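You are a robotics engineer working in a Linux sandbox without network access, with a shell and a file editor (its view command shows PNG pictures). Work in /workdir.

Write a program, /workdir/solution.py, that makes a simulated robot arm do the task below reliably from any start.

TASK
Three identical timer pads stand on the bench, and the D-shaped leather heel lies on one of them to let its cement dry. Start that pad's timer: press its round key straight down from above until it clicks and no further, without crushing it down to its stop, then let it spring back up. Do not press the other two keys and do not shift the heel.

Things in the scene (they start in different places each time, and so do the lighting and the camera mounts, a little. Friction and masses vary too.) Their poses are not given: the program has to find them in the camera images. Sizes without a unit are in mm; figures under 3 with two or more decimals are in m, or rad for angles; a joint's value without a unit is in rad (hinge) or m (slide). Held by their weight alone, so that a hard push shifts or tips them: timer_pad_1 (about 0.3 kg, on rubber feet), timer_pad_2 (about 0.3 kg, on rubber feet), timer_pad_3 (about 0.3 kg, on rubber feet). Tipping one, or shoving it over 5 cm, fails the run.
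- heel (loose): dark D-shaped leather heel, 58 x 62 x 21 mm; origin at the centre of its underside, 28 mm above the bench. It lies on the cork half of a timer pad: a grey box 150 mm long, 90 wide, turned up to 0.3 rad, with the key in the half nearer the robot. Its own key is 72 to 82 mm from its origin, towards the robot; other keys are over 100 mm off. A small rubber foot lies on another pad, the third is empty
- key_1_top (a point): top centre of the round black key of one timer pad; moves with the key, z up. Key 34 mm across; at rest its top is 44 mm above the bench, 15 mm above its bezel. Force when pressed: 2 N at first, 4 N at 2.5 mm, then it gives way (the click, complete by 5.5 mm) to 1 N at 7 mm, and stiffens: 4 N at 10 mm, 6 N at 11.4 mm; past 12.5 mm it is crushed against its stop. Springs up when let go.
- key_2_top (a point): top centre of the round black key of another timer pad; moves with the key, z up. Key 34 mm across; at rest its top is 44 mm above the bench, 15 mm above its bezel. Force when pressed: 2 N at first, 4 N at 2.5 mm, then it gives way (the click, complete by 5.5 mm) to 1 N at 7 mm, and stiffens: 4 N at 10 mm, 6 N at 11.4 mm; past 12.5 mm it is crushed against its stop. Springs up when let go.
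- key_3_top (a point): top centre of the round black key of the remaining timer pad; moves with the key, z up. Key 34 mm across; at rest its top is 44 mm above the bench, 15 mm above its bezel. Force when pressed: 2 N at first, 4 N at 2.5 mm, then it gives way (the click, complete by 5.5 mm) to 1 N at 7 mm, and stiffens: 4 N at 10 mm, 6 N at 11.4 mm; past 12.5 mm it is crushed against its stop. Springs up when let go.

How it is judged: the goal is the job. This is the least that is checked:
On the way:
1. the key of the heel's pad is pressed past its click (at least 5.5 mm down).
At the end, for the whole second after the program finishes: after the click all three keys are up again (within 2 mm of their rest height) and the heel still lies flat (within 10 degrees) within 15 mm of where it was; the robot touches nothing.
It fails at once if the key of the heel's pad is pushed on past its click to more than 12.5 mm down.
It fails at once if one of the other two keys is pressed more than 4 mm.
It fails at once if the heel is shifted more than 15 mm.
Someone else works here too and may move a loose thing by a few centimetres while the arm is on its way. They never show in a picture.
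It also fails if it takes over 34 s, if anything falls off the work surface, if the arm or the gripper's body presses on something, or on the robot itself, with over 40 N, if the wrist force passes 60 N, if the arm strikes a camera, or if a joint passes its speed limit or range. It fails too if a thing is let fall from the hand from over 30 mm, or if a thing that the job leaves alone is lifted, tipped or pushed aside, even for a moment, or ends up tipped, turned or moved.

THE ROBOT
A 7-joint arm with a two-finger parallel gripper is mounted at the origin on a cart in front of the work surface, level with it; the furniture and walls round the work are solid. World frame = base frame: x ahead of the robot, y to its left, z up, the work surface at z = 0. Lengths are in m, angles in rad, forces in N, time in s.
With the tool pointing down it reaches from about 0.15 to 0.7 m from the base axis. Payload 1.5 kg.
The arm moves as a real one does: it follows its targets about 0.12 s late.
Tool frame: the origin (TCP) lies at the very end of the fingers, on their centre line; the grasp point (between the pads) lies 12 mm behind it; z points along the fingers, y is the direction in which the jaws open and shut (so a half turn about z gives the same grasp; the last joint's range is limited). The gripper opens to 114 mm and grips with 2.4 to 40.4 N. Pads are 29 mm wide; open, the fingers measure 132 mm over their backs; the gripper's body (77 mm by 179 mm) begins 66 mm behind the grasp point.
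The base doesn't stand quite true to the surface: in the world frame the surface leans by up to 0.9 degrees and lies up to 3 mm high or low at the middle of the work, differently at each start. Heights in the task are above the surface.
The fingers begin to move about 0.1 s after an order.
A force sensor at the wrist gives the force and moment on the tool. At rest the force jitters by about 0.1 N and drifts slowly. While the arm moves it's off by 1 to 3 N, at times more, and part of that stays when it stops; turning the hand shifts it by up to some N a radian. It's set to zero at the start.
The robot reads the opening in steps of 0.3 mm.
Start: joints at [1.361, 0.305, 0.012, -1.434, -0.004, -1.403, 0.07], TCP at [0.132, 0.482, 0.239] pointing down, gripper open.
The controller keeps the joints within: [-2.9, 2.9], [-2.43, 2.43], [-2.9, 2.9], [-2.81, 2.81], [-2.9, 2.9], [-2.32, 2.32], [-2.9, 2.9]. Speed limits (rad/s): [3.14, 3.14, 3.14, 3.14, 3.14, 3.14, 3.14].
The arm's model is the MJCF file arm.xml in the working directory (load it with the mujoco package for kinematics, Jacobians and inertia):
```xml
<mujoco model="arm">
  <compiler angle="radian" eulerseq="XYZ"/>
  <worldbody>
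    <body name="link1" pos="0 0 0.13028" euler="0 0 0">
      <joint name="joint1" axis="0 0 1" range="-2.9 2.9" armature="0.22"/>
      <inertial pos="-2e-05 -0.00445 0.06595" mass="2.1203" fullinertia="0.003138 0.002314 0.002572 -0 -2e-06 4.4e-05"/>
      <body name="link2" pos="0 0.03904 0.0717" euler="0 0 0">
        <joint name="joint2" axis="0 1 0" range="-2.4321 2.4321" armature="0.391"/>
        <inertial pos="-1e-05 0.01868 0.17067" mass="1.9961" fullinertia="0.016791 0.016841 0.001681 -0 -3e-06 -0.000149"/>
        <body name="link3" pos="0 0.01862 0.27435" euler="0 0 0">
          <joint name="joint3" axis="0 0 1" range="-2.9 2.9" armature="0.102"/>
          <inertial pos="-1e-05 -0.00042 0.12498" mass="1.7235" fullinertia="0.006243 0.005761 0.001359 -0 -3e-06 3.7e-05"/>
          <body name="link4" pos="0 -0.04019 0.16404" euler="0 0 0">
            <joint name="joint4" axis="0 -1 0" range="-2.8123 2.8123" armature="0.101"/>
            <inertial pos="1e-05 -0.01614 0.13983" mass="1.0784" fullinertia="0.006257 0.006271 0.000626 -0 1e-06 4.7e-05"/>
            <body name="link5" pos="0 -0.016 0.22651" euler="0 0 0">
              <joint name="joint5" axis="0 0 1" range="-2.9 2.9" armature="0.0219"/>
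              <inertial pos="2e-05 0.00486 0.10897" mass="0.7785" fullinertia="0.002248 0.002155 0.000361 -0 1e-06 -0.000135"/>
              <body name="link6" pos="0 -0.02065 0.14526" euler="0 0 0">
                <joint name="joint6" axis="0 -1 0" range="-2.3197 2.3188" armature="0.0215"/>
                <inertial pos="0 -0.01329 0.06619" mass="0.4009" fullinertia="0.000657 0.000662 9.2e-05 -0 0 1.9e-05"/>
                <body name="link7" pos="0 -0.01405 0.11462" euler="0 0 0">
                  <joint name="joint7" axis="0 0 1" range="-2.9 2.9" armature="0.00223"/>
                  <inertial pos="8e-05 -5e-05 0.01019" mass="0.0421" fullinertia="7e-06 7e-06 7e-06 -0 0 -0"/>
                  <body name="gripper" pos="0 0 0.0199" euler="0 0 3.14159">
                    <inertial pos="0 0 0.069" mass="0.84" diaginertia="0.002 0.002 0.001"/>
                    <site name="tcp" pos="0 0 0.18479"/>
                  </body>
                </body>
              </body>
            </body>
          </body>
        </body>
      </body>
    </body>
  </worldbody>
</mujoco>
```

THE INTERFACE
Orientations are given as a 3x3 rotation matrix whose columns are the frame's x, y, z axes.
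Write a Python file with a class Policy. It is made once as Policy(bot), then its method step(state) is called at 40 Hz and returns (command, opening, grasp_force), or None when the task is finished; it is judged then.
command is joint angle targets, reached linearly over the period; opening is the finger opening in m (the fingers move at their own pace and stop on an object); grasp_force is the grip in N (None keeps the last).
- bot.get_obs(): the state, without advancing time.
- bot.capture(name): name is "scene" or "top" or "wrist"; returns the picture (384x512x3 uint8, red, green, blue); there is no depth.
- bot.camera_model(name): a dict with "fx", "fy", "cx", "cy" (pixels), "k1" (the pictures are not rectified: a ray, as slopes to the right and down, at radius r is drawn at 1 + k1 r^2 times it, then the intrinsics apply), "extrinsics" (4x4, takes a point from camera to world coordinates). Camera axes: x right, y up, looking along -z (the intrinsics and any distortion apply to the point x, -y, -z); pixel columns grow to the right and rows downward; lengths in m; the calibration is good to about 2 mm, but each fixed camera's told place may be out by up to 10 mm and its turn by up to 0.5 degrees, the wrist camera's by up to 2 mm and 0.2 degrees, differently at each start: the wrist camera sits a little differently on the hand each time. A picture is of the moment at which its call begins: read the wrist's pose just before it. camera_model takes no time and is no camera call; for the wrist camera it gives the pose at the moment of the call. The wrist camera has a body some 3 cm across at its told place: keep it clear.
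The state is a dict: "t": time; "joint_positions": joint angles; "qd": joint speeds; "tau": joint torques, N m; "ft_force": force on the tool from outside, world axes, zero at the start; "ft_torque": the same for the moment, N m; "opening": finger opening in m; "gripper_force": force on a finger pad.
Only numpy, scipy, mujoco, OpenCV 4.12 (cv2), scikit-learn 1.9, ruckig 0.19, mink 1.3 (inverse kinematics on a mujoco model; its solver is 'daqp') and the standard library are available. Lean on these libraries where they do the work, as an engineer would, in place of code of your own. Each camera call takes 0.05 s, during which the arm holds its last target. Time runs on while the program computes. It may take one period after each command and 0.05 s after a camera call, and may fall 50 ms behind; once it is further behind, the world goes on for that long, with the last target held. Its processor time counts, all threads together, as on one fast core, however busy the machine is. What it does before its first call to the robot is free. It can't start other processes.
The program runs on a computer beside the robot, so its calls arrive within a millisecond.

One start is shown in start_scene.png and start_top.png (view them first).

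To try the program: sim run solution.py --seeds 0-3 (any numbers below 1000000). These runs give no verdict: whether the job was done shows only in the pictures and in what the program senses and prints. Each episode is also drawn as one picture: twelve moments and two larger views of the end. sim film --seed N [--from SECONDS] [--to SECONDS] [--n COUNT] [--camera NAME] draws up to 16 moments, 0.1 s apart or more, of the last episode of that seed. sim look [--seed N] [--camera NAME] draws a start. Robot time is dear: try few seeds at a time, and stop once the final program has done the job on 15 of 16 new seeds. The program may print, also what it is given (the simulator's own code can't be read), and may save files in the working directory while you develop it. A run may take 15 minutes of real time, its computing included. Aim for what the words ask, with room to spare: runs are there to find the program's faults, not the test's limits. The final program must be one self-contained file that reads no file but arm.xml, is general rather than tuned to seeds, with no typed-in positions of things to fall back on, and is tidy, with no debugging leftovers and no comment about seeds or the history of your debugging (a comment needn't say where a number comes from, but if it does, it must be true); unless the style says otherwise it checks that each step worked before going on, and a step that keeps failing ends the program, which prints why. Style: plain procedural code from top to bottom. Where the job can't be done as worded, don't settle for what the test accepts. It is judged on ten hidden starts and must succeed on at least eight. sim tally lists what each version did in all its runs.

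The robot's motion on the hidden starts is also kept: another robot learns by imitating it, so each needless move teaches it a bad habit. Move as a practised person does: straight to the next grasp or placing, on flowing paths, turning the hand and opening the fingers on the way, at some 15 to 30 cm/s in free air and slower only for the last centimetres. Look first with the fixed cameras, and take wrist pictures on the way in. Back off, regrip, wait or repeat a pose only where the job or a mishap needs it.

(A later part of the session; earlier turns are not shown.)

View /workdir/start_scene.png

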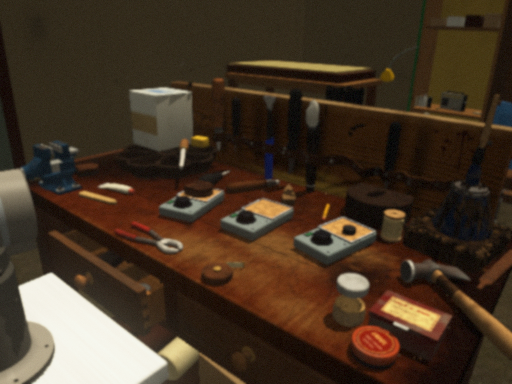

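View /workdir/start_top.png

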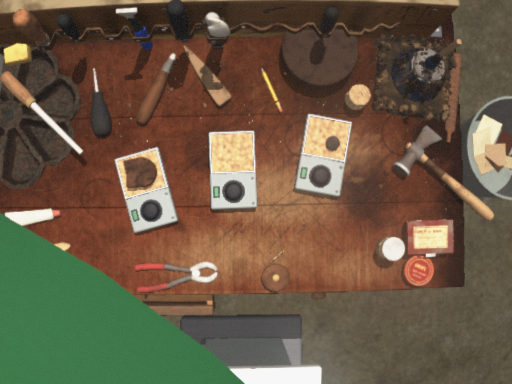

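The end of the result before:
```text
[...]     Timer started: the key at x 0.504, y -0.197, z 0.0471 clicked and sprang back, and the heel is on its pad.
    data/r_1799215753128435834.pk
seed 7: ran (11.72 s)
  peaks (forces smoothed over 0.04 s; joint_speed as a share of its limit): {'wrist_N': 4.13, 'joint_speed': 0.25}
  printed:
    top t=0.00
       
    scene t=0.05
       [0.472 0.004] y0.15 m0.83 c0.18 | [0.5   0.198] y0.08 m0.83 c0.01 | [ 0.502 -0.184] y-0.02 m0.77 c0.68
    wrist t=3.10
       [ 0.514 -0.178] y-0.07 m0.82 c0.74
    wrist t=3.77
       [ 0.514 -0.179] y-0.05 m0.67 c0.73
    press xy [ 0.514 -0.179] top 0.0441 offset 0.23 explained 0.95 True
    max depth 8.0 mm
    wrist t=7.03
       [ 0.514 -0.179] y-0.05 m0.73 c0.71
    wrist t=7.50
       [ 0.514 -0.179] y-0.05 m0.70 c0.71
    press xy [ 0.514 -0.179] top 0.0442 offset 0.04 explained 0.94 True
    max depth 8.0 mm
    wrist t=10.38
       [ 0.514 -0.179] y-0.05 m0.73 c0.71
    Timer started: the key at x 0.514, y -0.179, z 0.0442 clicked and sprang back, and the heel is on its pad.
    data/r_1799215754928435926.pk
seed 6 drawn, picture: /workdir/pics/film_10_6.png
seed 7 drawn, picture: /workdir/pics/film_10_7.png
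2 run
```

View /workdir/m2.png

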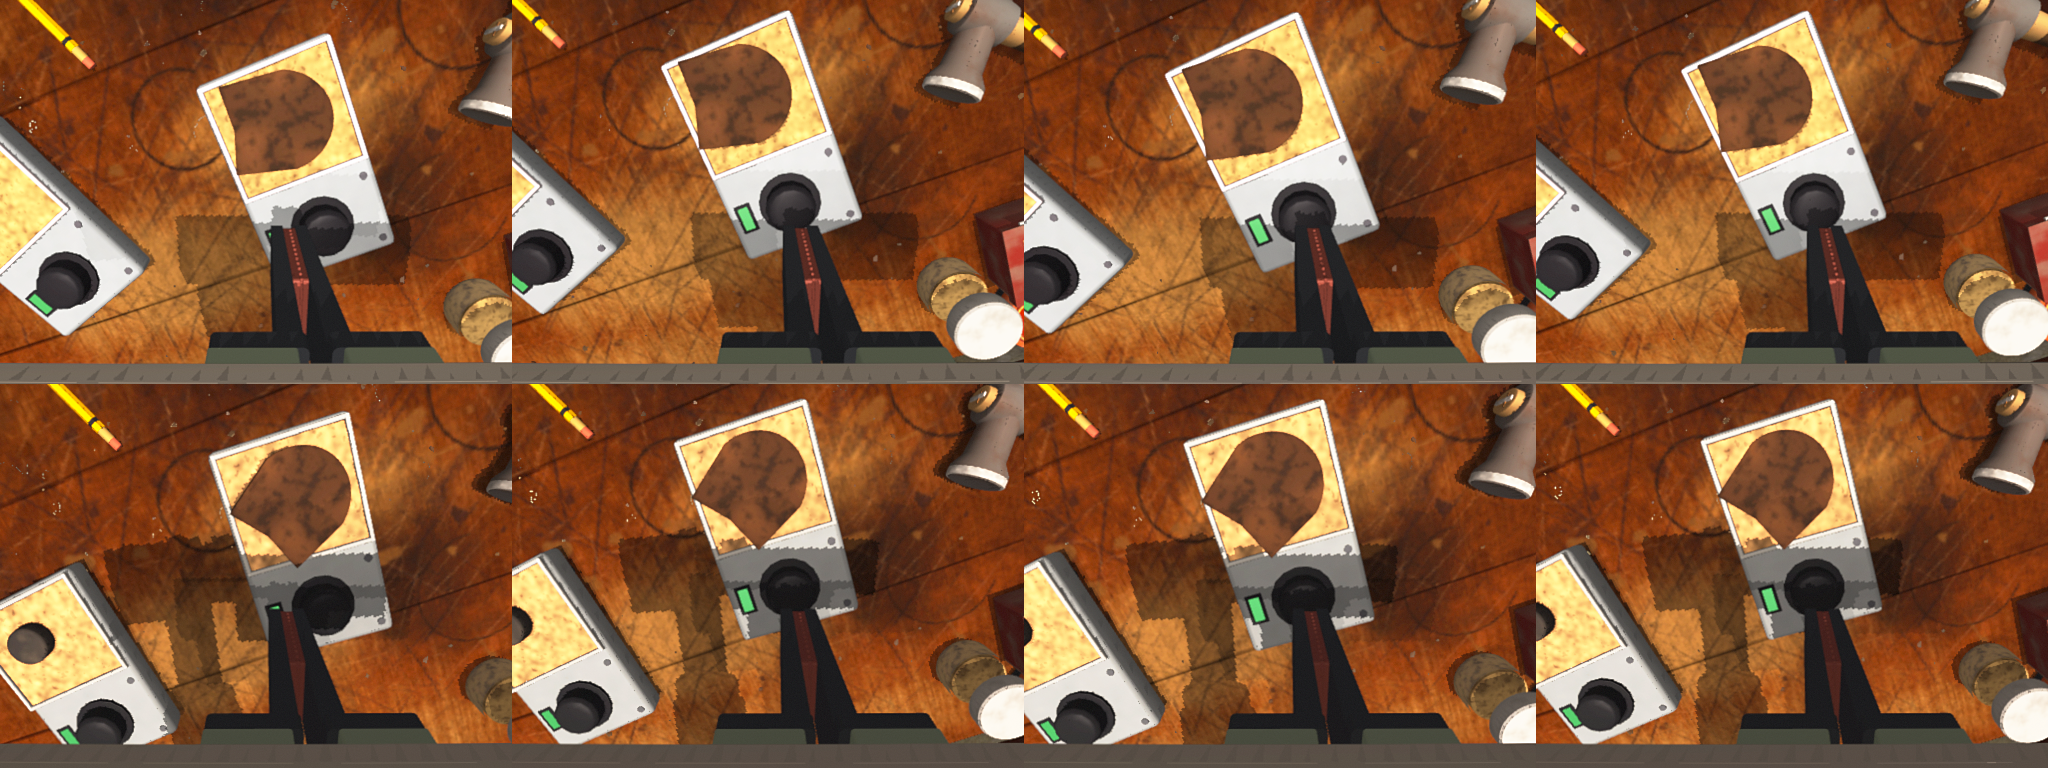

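```bash
cd /workdir; sim run solution.py --seeds 100-107; cat solution.py
```

```text
seed 100: ran (8.0 s)
  peaks (forces smoothed over 0.04 s; joint_speed as a share of its limit): {'wrist_N': 4.04, 'joint_speed': 0.26}
  printed:
    Timer started: the key at x 0.506, y -0.186, z 0.0447 clicked and sprang back, and the heel is on its pad.
seed 101: ran (7.52 s)
  peaks (forces smoothed over 0.04 s; joint_speed as a share of its limit): {'wrist_N': 3.62, 'joint_speed': 0.23}
  printed:
    Timer started: the key at x 0.476, y -0.004, z 0.0425 clicked and sprang back, and the heel is on its pad.
seed 102: ran (7.55 s)
  peaks (forces smoothed over 0.04 s; joint_speed as a share of its limit): {'wrist_N': 4.08, 'joint_speed': 0.22}
  printed:
    Timer started: the key at x 0.508, y 0.000, z 0.0431 clicked and sprang back, and the heel is on its pad.
seed 103: ran (8.1 s)
  peaks (forces smoothed over 0.04 s; joint_speed as a share of its limit): {'wrist_N': 4.44, 'joint_speed': 0.25}
  printed:
    Timer started: the key at x 0.510, y -0.196, z 0.0423 clicked and sprang back, and the heel is on its pad.
seed 104: ran (8.0 s)
  peaks (forces smoothed over 0.04 s; joint_speed as a share of its limit): {'wrist_N': 4.19, 'joint_speed': 0.26}
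  printed:
    Timer started: the key at x 0.490, y -0.178, z 0.0433 clicked and sprang back, and the heel is on its pad.
seed 105: ran (7.17 s)
  peaks (forces smoothed over 0.04 s; joint_speed as a share of its limit): {'wrist_N': 4.1, 'joint_speed': 0.22}
  printed:
    Timer started: the key at x 0.486, y -0.016, z 0.0480 clicked and sprang back, and the heel is on its pad.
seed 106: ran (8.07 s)
  peaks (forces smoothed over 0.04 s; joint_speed as a share of its limit): {'wrist_N': 4.11, 'joint_speed': 0.26}
  printed:
    Timer started: the key at x 0.502, y -0.182, z 0.0431 clicked and sprang back, and the heel is on its pad.
seed 107: ran (7.8 s)
  peaks (forces smoothed over 0.04 s; joint_speed as a share of its limit): {'wrist_N': 4.07, 'joint_speed': 0.27}
  printed:
    Timer started: the key at x 0.472, y -0.178, z 0.0459 clicked and sprang back, and the heel is on its pad.
seed 100 drawn, picture: /workdir/pics/film_18_100.png
seed 101 drawn, picture: /workdir/pics/film_18_101.png
seed 102 drawn, picture: /workdir/pics/film_18_102.png
seed 103 drawn, picture: /workdir/pics/film_18_103.png
seed 104 drawn, picture: /workdir/pics/film_18_104.png
seed 105 drawn, picture: /workdir/pics/film_18_105.png
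seed 106 drawn, picture: /workdir/pics/film_18_106.png
seed 107 drawn, picture: /workdir/pics/film_18_107.png
8 run
"""Start the timer of the pad that carries the leather heel.

The fixed cameras pick the pad. The hand shuts its fingers while it sweeps to
the key, corrects its aim from wrist pictures, presses until the wrist sensor
feels the click, and lifts off.
"""
from collections import namedtuple

import cv2
import mink
import mujoco
import numpy as np
import ruckig
from scipy.interpolate import BPoly

PERIOD = 0.025
GRIP = 20.0
WORKSPACE = (0.45, 0.0), (0.25, 0.40)   # centre and half sizes of the area searched

# A pad, in a frame at its key's axis with x towards the cork (m).
PAD_TOP = 0.028
PAD_NEAR, PAD_FAR, PAD_HALF_WIDTH = -0.036, 0.114, 0.045
CORK_NEAR, CORK_FAR, CORK_HALF_WIDTH = 0.044, 0.106, 0.037
KEY_TOP, KEY_RADIUS, BEZEL_RADIUS = 0.044, 0.017, 0.022

# The key's resistance (N) against its travel (m).
KEY_TRAVEL = (0.0, 0.0003, 0.0025, 0.007, 0.010, 0.0114)
KEY_FORCE = (0.0, 2.0, 4.0, 1.0, 4.0, 6.0)
CLICK_DEPTH = 0.0055
PRESS_DEPTH = 0.0075
FORCE_LIMIT = 8.0
HEIGHT_DOUBT = 0.011        # how far the key's top may be from its nominal height

# Motion (m, m/s).
TRAVEL_SPEED = 0.28
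CLOSING_SPEED = 0.16
PRESS_SPEED = 0.015
RELEASE_SPEED = 0.03
CREEP_HEIGHT = 0.013        # above the key, where the slow press begins
VERTICAL_HEIGHT = 0.045     # above the key, where the sweep has become vertical
LIFT_HEIGHT = 0.055
LOOK_DISTANCES = (0.11, 0.015)      # path left at each wrist picture

Pad = namedtuple("Pad", "key yaw match cover")
Arm = namedtuple("Arm", "command measured tool posture")


class Failure(Exception):
    """A step that did not work and cannot be put right."""


# ---------------------------------------------------------------- seeing

def take_picture(bot, name):
    camera = bot.camera_model(name)
    return camera, bot.capture(name)


def sample(view, xy):
    """Colours at a 2-D array of world points on the plane of the pads' tops."""
    camera, image = view
    pose = np.asarray(camera["extrinsics"])
    points = np.dstack([xy, np.full(xy.shape[:2], PAD_TOP)])
    local = (points - pose[:3, 3]) @ pose[:3, :3]
    depth = np.maximum(-local[..., 2], 1e-3)
    right, down = local[..., 0] / depth, -local[..., 1] / depth
    scale = np.maximum(1 + camera["k1"] * (right ** 2 + down ** 2), 0.7)
    columns = (camera["fx"] * right * scale + camera["cx"]).astype(np.float32)
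    rows = (camera["fy"] * down * scale + camera["cy"]).astype(np.float32)
    return cv2.remap(image, columns, rows, cv2.INTER_LINEAR).astype(np.float32)


def grid(xs, ys):
    return np.stack(np.meshgrid(xs, ys, indexing="ij"), axis=-1)


def to_world(points, key, yaw):
    c, s = np.cos(yaw), np.sin(yaw)
    return key + points @ np.array([[c, s], [-s, c]])


def key_parallax(view, key):
    """Where the key's top appears on the pad's plane, relative to its axis."""
    eye = np.asarray(view[0]["extrinsics"])[:3, 3]
    return (key - eye[:2]) * (KEY_TOP - PAD_TOP) / (eye[2] - KEY_TOP)


def pad_yaw(view, key):
    """The turn that best puts both long edges of the box on steps in brightness."""
    yaws = np.linspace(-0.5, 0.5, 41)
    inner, outer = PAD_HALF_WIDTH - 0.004, PAD_HALF_WIDTH + 0.003
    lines = grid(np.linspace(PAD_NEAR, PAD_FAR, 30), [-inner, inner, -outer, outer])
    points = np.concatenate([to_world(lines, key, yaw) for yaw in yaws])
    light = sample(view, points).mean(axis=2).reshape(len(yaws), -1, 4)
    return yaws[np.argmax(light.mean(axis=1) @ [1, 1, -1, -1])]


def cork_cover(view, key, yaw):
    """The share of the pad's cork that something dark hides."""
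    cork = grid(np.linspace(CORK_NEAR, CORK_FAR, 24),
                np.linspace(-CORK_HALF_WIDTH, CORK_HALF_WIDTH, 28))
    green = sample(view, to_world(cork, key, yaw))[..., 1]
    return np.mean(green < 0.65 * np.percentile(green, 92))


def outline_match(image, template):
    """How well edge directions agree at each place; tolerant of shadow and glare."""
    edges = np.dstack(np.gradient(np.log(image + 20)))
    edges /= np.sqrt(np.sum(edges ** 2, axis=2, keepdims=True) + 0.08 ** 2)
    outline = np.dstack(np.gradient(template))
    return (cv2.matchTemplate(edges, outline, cv2.TM_CCORR)
            / np.linalg.norm(outline, axis=2).sum())


def find_pads(view, centre, reach, least_match):
    """Pads whose key, a dark disc on a light panel, is within reach of centre; best first."""
    cell, half = 0.002, 16
    centre = np.asarray(centre)
    xs, ys = (c + cell * np.arange(-round(r / cell) - half, round(r / cell) + half + 1)
              for c, r in zip(centre, reach))
    whiteness = sample(view, grid(xs, ys)).min(axis=2)

    span = cell * np.arange(-half, half + 1)
    patch = grid(span, span)
    outside = np.minimum(np.linalg.norm(patch, axis=2) - BEZEL_RADIUS,
                         np.linalg.norm(patch - key_parallax(view, centre), axis=2) - KEY_RADIUS)
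    template = np.clip(0.5 + outside / cell, 0, 1).astype(np.float32)
    match = 0.5 * (cv2.matchTemplate(whiteness, template, cv2.TM_CCOEFF_NORMED)
                   + outline_match(whiteness, template))

    pads = []
    while len(pads) < 3:
        _, best, _, (column, row) = cv2.minMaxLoc(match)
        if best < least_match:
            break
        cv2.circle(match, (column, row), round(0.09 / cell), 0, -1)
        key = np.array([xs[row + half], ys[column + half]])
        yaw = pad_yaw(view, key)
        pads.append(Pad(key, yaw, best, cork_cover(view, key, yaw)))
    return pads


def choose_pad(bot):
    """The one pad whose cork is largely hidden; the rubber foot hides little."""
    for name in ("top", "scene", "top", "scene"):
        pads = find_pads(take_picture(bot, name), *WORKSPACE, 0.7)
        laden = [pad for pad in pads if pad.cover > 0.42]
        if len(laden) == 1:
            return laden[0]
    raise Failure("neither fixed camera shows which pad carries the heel")


def sight_pad(bot, key):
    """The pad whose key the wrist camera finds near the expected place, or None."""
    pads = find_pads(take_picture(bot, "wrist"), key, (0.07, 0.07), 0.5)
    return pads[0] if pads else None


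def check_heel(pad):
    if pad is None:
        raise Failure("the wrist camera does not find the pad")
    if pad.cover < 0.15:
        raise Failure("the heel is no longer on the pad")


# ---------------------------------------------------------------- moving

def make_arm():
    model = mujoco.MjModel.from_xml_path("arm.xml")
    return Arm(mink.Configuration(model), mink.Configuration(model),
               mink.FrameTask("tcp", "site", position_cost=1.0, orientation_cost=0.3),
               mink.PostureTask(model, cost=[0, 0, 0.01, 0, 0, 0, 0]))


def tool_pose(arm, state):
    arm.measured.update(np.asarray(state["joint_positions"]))
    return arm.measured.get_transform_frame_to_world("tcp", "site")


def command(arm, position, yaw):
    """The command for shut fingers pointing straight down at a position."""
    down = mink.SO3.from_rpy_radians(np.pi, 0.0, yaw)
    arm.tool.set_target(mink.SE3.from_rotation_and_translation(down, position))
    for _ in range(2):
        velocity = mink.solve_ik(arm.command, [arm.tool, arm.posture], PERIOD, "daqp", 1e-6)
        arm.command.integrate_inplace(velocity, PERIOD)
    return arm.command.q, 0.0, GRIP


def sweep_path(start, key):
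    """Points, and their arc lengths, on a curve that ends straight above the key."""
    bend_end = np.append(key, KEY_TOP + VERTICAL_HEIGHT)
    high = np.append(key, start[2])
    middle = 0.5 * (high + bend_end)
    bend = BPoly(np.array([start, high, middle, bend_end])[:, None], [0, 1])
    points = np.vstack([bend(np.linspace(0, 1, 200)), np.append(key, KEY_TOP + CREEP_HEIGHT)])
    steps = np.linalg.norm(np.diff(points, axis=0), axis=1)
    return points, np.append(0.0, np.cumsum(steps))


def make_planner(start, speed, acceleration, jerk):
    """A jerk-limited planner whose axes each move at their own pace."""
    axes = len(start)
    plan = ruckig.InputParameter(axes)
    plan.synchronization = ruckig.Synchronization.No
    plan.current_position = start
    plan.max_velocity, plan.max_acceleration, plan.max_jerk = speed, acceleration, jerk
    return ruckig.Ruckig(axes, PERIOD), plan, ruckig.OutputParameter(axes)


def approach(bot, arm, key):
    """Sweep to just above the key, arriving at pressing speed.

    Returns the tool's position and yaw, and the pad as the wrist camera last saw it.
    """
    start = tool_pose(arm, bot.get_obs())
    points, lengths = sweep_path(start.translation(), key)
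    bend_length, length = lengths[-2:]
    start_yaw = start.rotation().compute_yaw_radians()
    end_yaw = np.arctan2(key[1], key[0])

    # Three axes: progress along the path, and the correction of aim in x and y.
    planner, plan, now = make_planner([0.0, 0.0, 0.0], [TRAVEL_SPEED, 0.15, 0.15],
                                      [0.6, 0.6, 0.6], [3.0, 3.0, 3.0])
    plan.target_position = [length, 0.0, 0.0]
    plan.target_velocity = [PRESS_SPEED, 0.0, 0.0]

    pad, looks = None, list(LOOK_DISTANCES)
    while True:
        result = planner.update(plan, now)
        now.pass_to_input(plan)
        progress, *correction = now.new_position
        position = np.array([np.interp(progress, lengths, axis) for axis in points.T])
        position[:2] += correction
        turned = np.sin(0.5 * np.pi * min(progress / bend_length, 1.0))
        yield command(arm, position, start_yaw + turned * (end_yaw - start_yaw))
        if result == ruckig.Result.Finished:
            return position, end_yaw, pad

        if looks and length - progress < looks[0]:
            distance = looks.pop(0)
            seen = sight_pad(bot, key if pad is None else pad.key)
            if seen is not None:
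                pad = seen
                plan.target_position = [length, *(pad.key - key)]
            elif distance > 0.005:
                looks = sorted(looks + [distance / 2], reverse=True)
            # The arm slows while a picture is taken: go on slower instead of lurching.
            speed, *sideways = plan.current_velocity
            plan.current_velocity = [min(speed, CLOSING_SPEED), *sideways]
            plan.max_velocity = [CLOSING_SPEED, *plan.max_velocity[1:]]


def feel(bot, arm):
    """The height of the fingertips and the upward force on them."""
    state = bot.get_obs()
    return tool_pose(arm, state).translation()[2], state["ft_force"][2]


def fit_key(trace):
    """Fit the key's force curve to (height, force) samples.

    Returns the key's rest height, the sensor's offset, and the share of the
    force's variance that the curve explains.
    """
    heights, forces = np.transpose(trace)
    tops = KEY_TOP + np.arange(-HEIGHT_DOUBT, HEIGHT_DOUBT, 0.0001)
    residuals = forces - np.interp(tops[:, None] - heights, KEY_TRAVEL, KEY_FORCE)
    best = np.argmin(residuals.var(axis=1))
    return tops[best], residuals[best].mean(), 1 - residuals[best].var() / (forces.var() + 1e-9)


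def press(bot, arm, position, yaw):
    """Push straight down into the soft spot just past the click.

    Returns the tool's position, the key's rest height, the sensor's offset,
    and whether the click was felt.
    """
    position = position.copy()
    trace, waited = [], 0.0
    while True:
        height, force = feel(bot, arm)
        trace.append((height, force))
        top, offset, explained = fit_key(trace)
        bottom = top - PRESS_DEPTH
        if force - offset > FORCE_LIMIT:
            return position, top, offset, False
        if height < bottom + 0.0005 or waited > 0.4:
            return position, top, offset, explained > 0.5 and top - height > CLICK_DEPTH + 0.0005
        if position[2] > bottom:
            position[2] = max(position[2] - PRESS_SPEED * PERIOD, bottom)
        else:
            waited += PERIOD
        yield command(arm, position, yaw)


def release(bot, arm, position, yaw, top, offset):
    """Ease off the key and lift clear. Returns whether the key followed the fingers up."""
    planner, plan, now = make_planner([position[2]], [RELEASE_SPEED], [0.6], [3.0])
    plan.target_position = [KEY_TOP + LIFT_HEIGHT]
    pushes, result = [], None
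    while result != ruckig.Result.Finished:
        height, force = feel(bot, arm)
        if 0.0005 < top - height < 0.003:
            pushes.append(force - offset)
        if plan.current_position[0] > top:
            plan.max_velocity = [CLOSING_SPEED]
        result = planner.update(plan, now)
        now.pass_to_input(plan)
        yield command(arm, np.append(position[:2], now.new_position), yaw)
    return max(pushes, default=0.0) > 1.0


def start_timer(bot, arm):
    """The whole job, as a stream of commands."""
    arm.command.update(np.asarray(bot.get_obs()["joint_positions"]))
    arm.posture.set_target_from_configuration(arm.command)
    pad = choose_pad(bot)
    for _ in range(2):
        position, yaw, pad = yield from approach(bot, arm, pad.key)
        check_heel(pad)
        position, top, offset, clicked = yield from press(bot, arm, position, yaw)
        sprang_back = yield from release(bot, arm, position, yaw, top, offset)
        if clicked:
            break
    else:
        raise Failure("no click was felt in two presses")
    if not sprang_back:
        raise Failure("the key clicked but was not felt to spring back")
    check_heel(sight_pad(bot, pad.key))
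    print(f"Timer started: the key at x {pad.key[0]:.3f}, y {pad.key[1]:.3f}, z {top:.4f} "
          "clicked and sprang back, and the heel is on its pad.")


class Policy:
    def __init__(self, bot):
        self.commands = start_timer(bot, make_arm())

    def step(self, state):
        try:
            return next(self.commands, None)
        except Failure as failure:
            print(f"Stopped: {failure}.")
            return None
```

```bash
cd /workdir; sim run solution.py --seeds 108-115 | grep -v drawn; sim tally; python3 -c "
import cv2,glob,numpy as np
I=[cv2.resize(cv2.imread(glob.glob(f'pics/film_*_{s}.png')[0])[675:],(640,240),interpolation=cv2.INTER_AREA) for s in range(100,116)]
I+=[I[0]*0]*2
cv2.imwrite('m.png',np.vstack([np.hstack(I[i:i+3]) for i in range(0,18,3)]))"; sim film --seed 100 --from 4.3 --to 6.5 --n 8 --camera wrist
```

View /workdir/m.png

```text
seed 108: ran (7.3 s)
  peaks (forces smoothed over 0.04 s; joint_speed as a share of its limit): {'wrist_N': 4.08, 'joint_speed': 0.23}
  printed:
    Timer started: the key at x 0.494, y -0.022, z 0.0469 clicked and sprang back, and the heel is on its pad.
seed 109: ran (7.55 s)
  peaks (forces smoothed over 0.04 s; joint_speed as a share of its limit): {'wrist_N': 4.11, 'joint_speed': 0.26}
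  printed:
    Timer started: the key at x 0.494, y -0.162, z 0.0497 clicked and sprang back, and the heel is on its pad.
seed 110: ran (7.95 s)
  peaks (forces smoothed over 0.04 s; joint_speed as a share of its limit): {'wrist_N': 4.01, 'joint_speed': 0.27}
  printed:
    Timer started: the key at x 0.472, y -0.202, z 0.0440 clicked and sprang back, and the heel is on its pad.
seed 111: ran (7.82 s)
  peaks (forces smoothed over 0.04 s; joint_speed as a share of its limit): {'wrist_N': 4.06, 'joint_speed': 0.27}
  printed:
    Timer started: the key at x 0.474, y -0.200, z 0.0484 clicked and sprang back, and the heel is on its pad.
seed 112: ran (7.12 s)
  peaks (forces smoothed over 0.04 s; joint_speed as a share of its limit): {'wrist_N': 4.05, 'joint_speed': 0.2}
  printed:
    Timer started: the key at x 0.476, y 0.180, z 0.0409 clicked and sprang back, and the heel is on its pad.
seed 113: ran (7.17 s)
  peaks (forces smoothed over 0.04 s; joint_speed as a share of its limit): {'wrist_N': 4.08, 'joint_speed': 0.22}
  printed:
    Timer started: the key at x 0.492, y 0.006, z 0.0475 clicked and sprang back, and the heel is on its pad.
seed 114: ran (7.07 s)
  peaks (forces smoothed over 0.04 s; joint_speed as a share of its limit): {'wrist_N': 4.04, 'joint_speed': 0.2}
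  printed:
    Timer started: the key at x 0.462, y 0.200, z 0.0411 clicked and sprang back, and the heel is on its pad.
seed 115: ran (7.42 s)
  peaks (forces smoothed over 0.04 s; joint_speed as a share of its limit): {'wrist_N': 4.07, 'joint_speed': 0.24}
  printed:
    Timer started: the key at x 0.462, y -0.024, z 0.0445 clicked and sprang back, and the heel is on its pad.
8 run
version 1, probe.py: 2 runs, on seeds 0-1; peak wrist force 0 N, highest fall 0 mm, largest shift of a thing to be left alone 0 mm
version 2, dev.py: 2 runs, on seeds 0-1; peak wrist force 4 N, highest fall 0 mm, largest shift of a thing to be left alone 0 mm
version 3, dev.py: 4 runs, on seeds 2-5; peak wrist force 4 N, highest fall 0 mm, largest shift of a thing to be left alone 0 mm
version 4, fault.py: 2 runs, on seeds 6-7; peak wrist force 4 N, highest fall 0 mm, largest shift of a thing to be left alone 0 mm
version 5, solution.py as it stands: 16 runs, on seeds 100-115; peak wrist force 4 N, highest fall 0 mm, largest shift of a thing to be left alone 0 mm
picture: /workdir/pics/part_0_100.png
```

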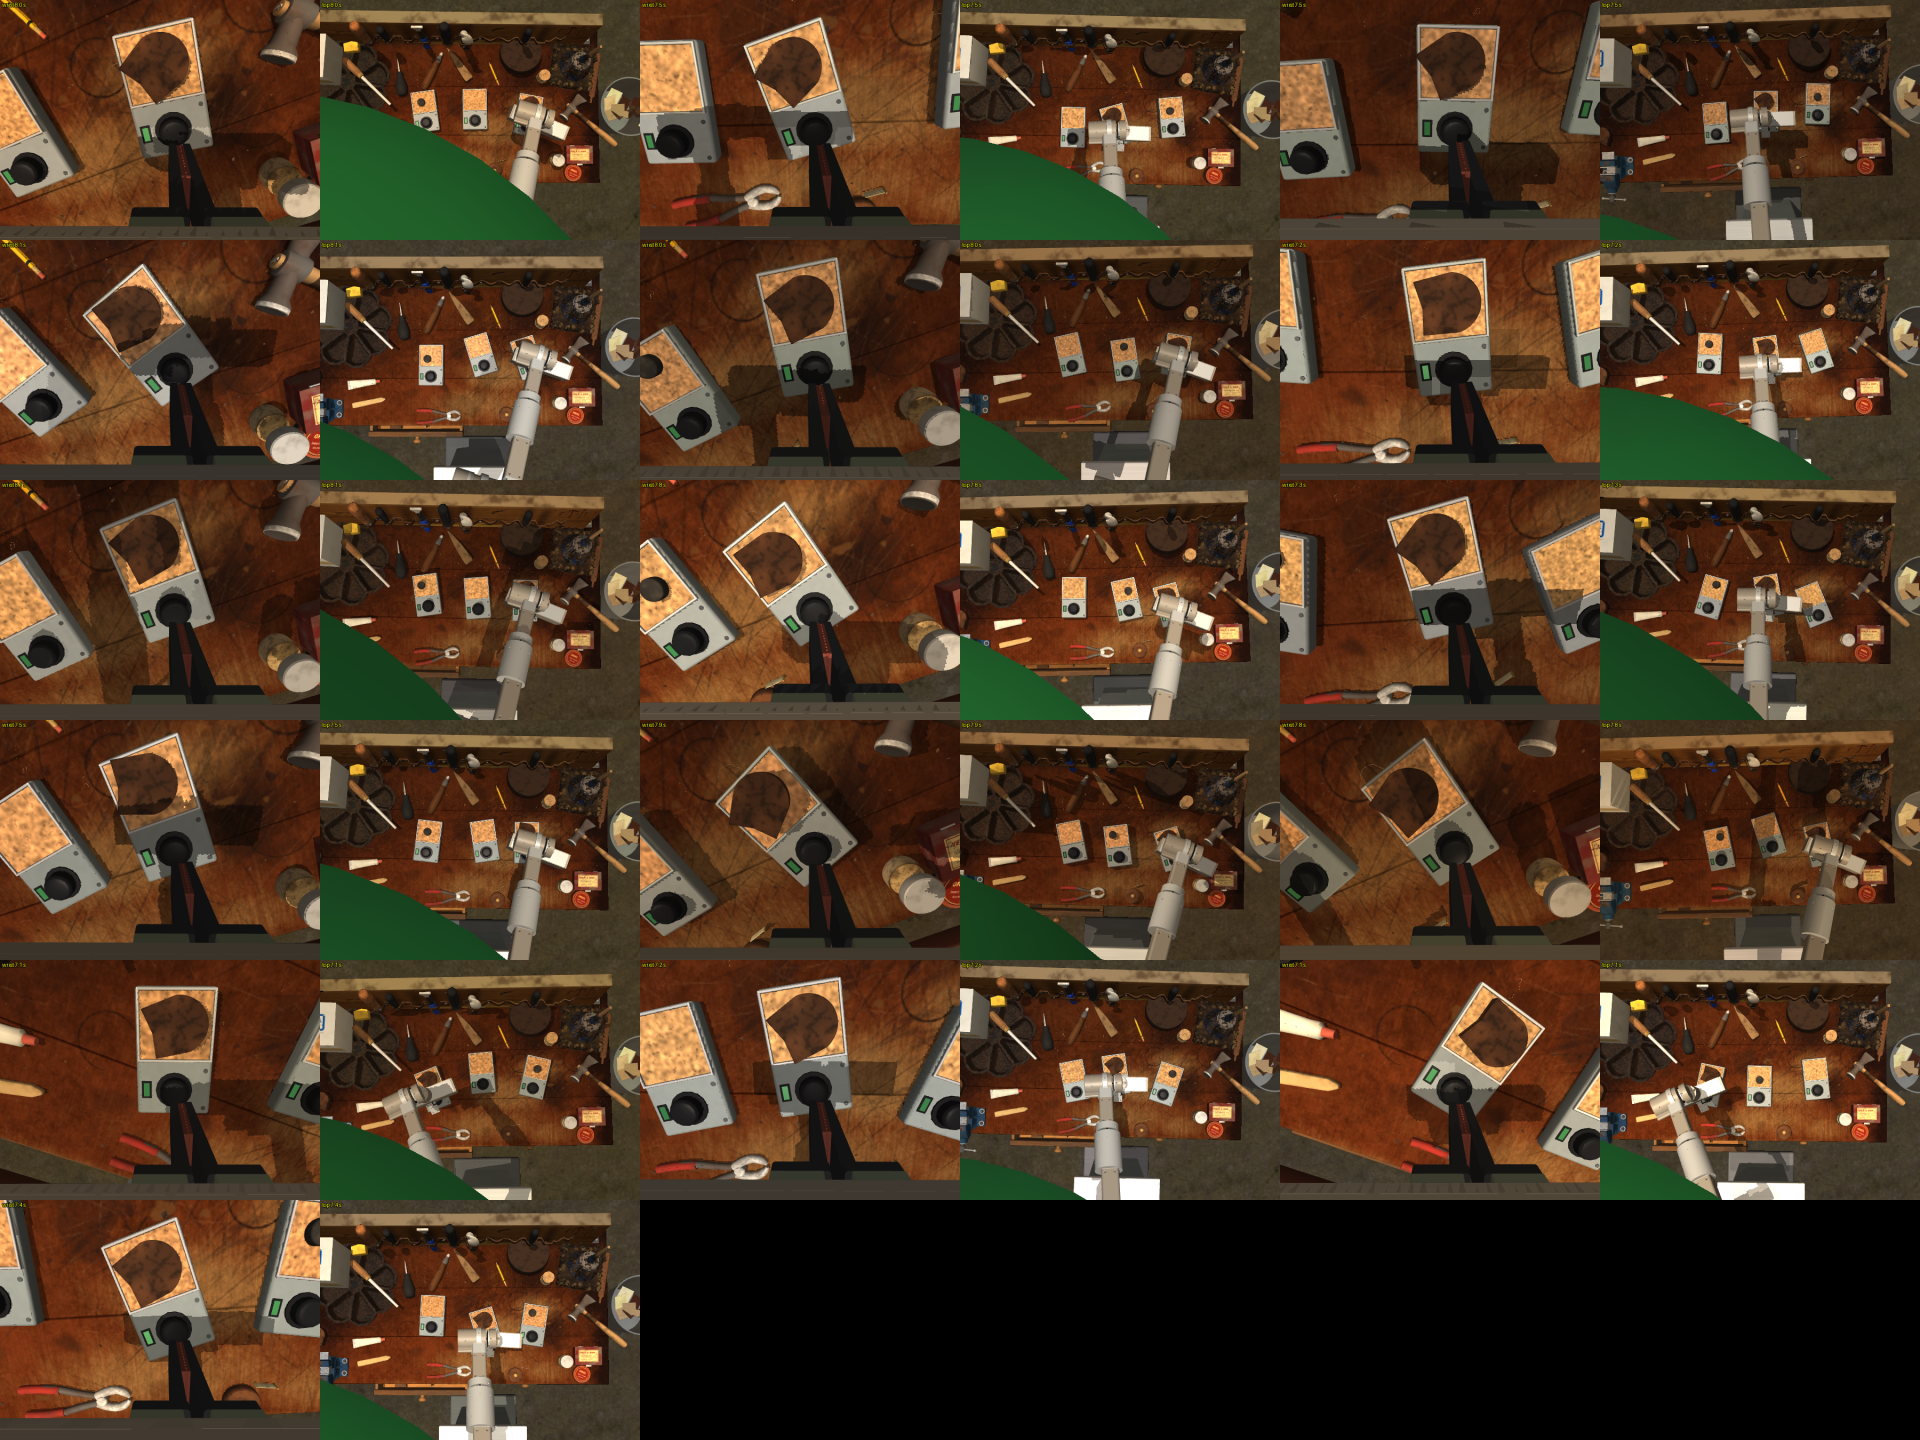

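View /workdir/pics/part_0_100.png

```bash
cd /workdir; rm -rf data __pycache__ probe.py v.py t.py dev.py devtail.py plot.py edit.py stress.py fault.py m.png m2.png; ls; sim tally | tail -1
```

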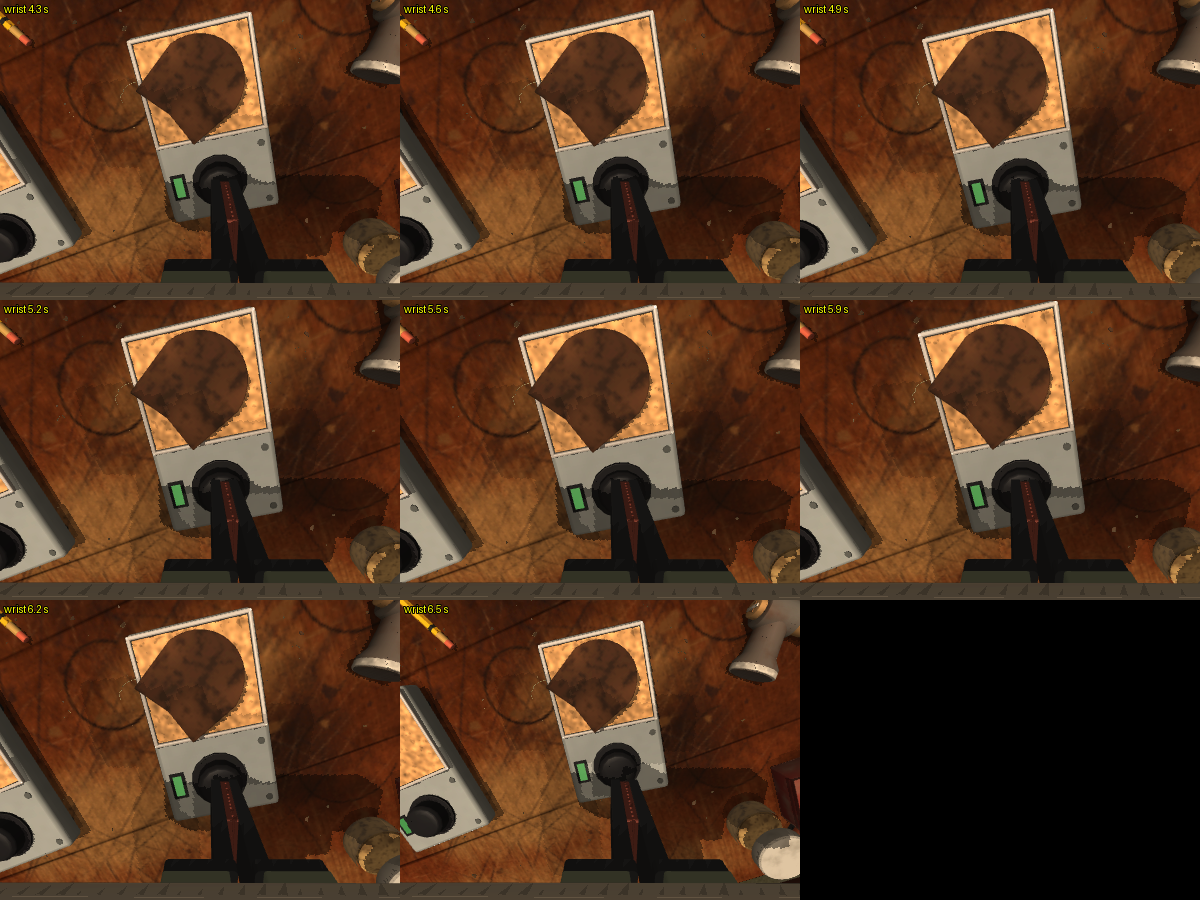

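```text
arm.xml
pics
solution.py
start_scene.png
start_top.png
version 5, solution.py as it stands: 16 runs, on seeds 100-115; peak wrist force 4 N, highest fall 0 mm, largest shift of a thing to be left alone 0 mm
```

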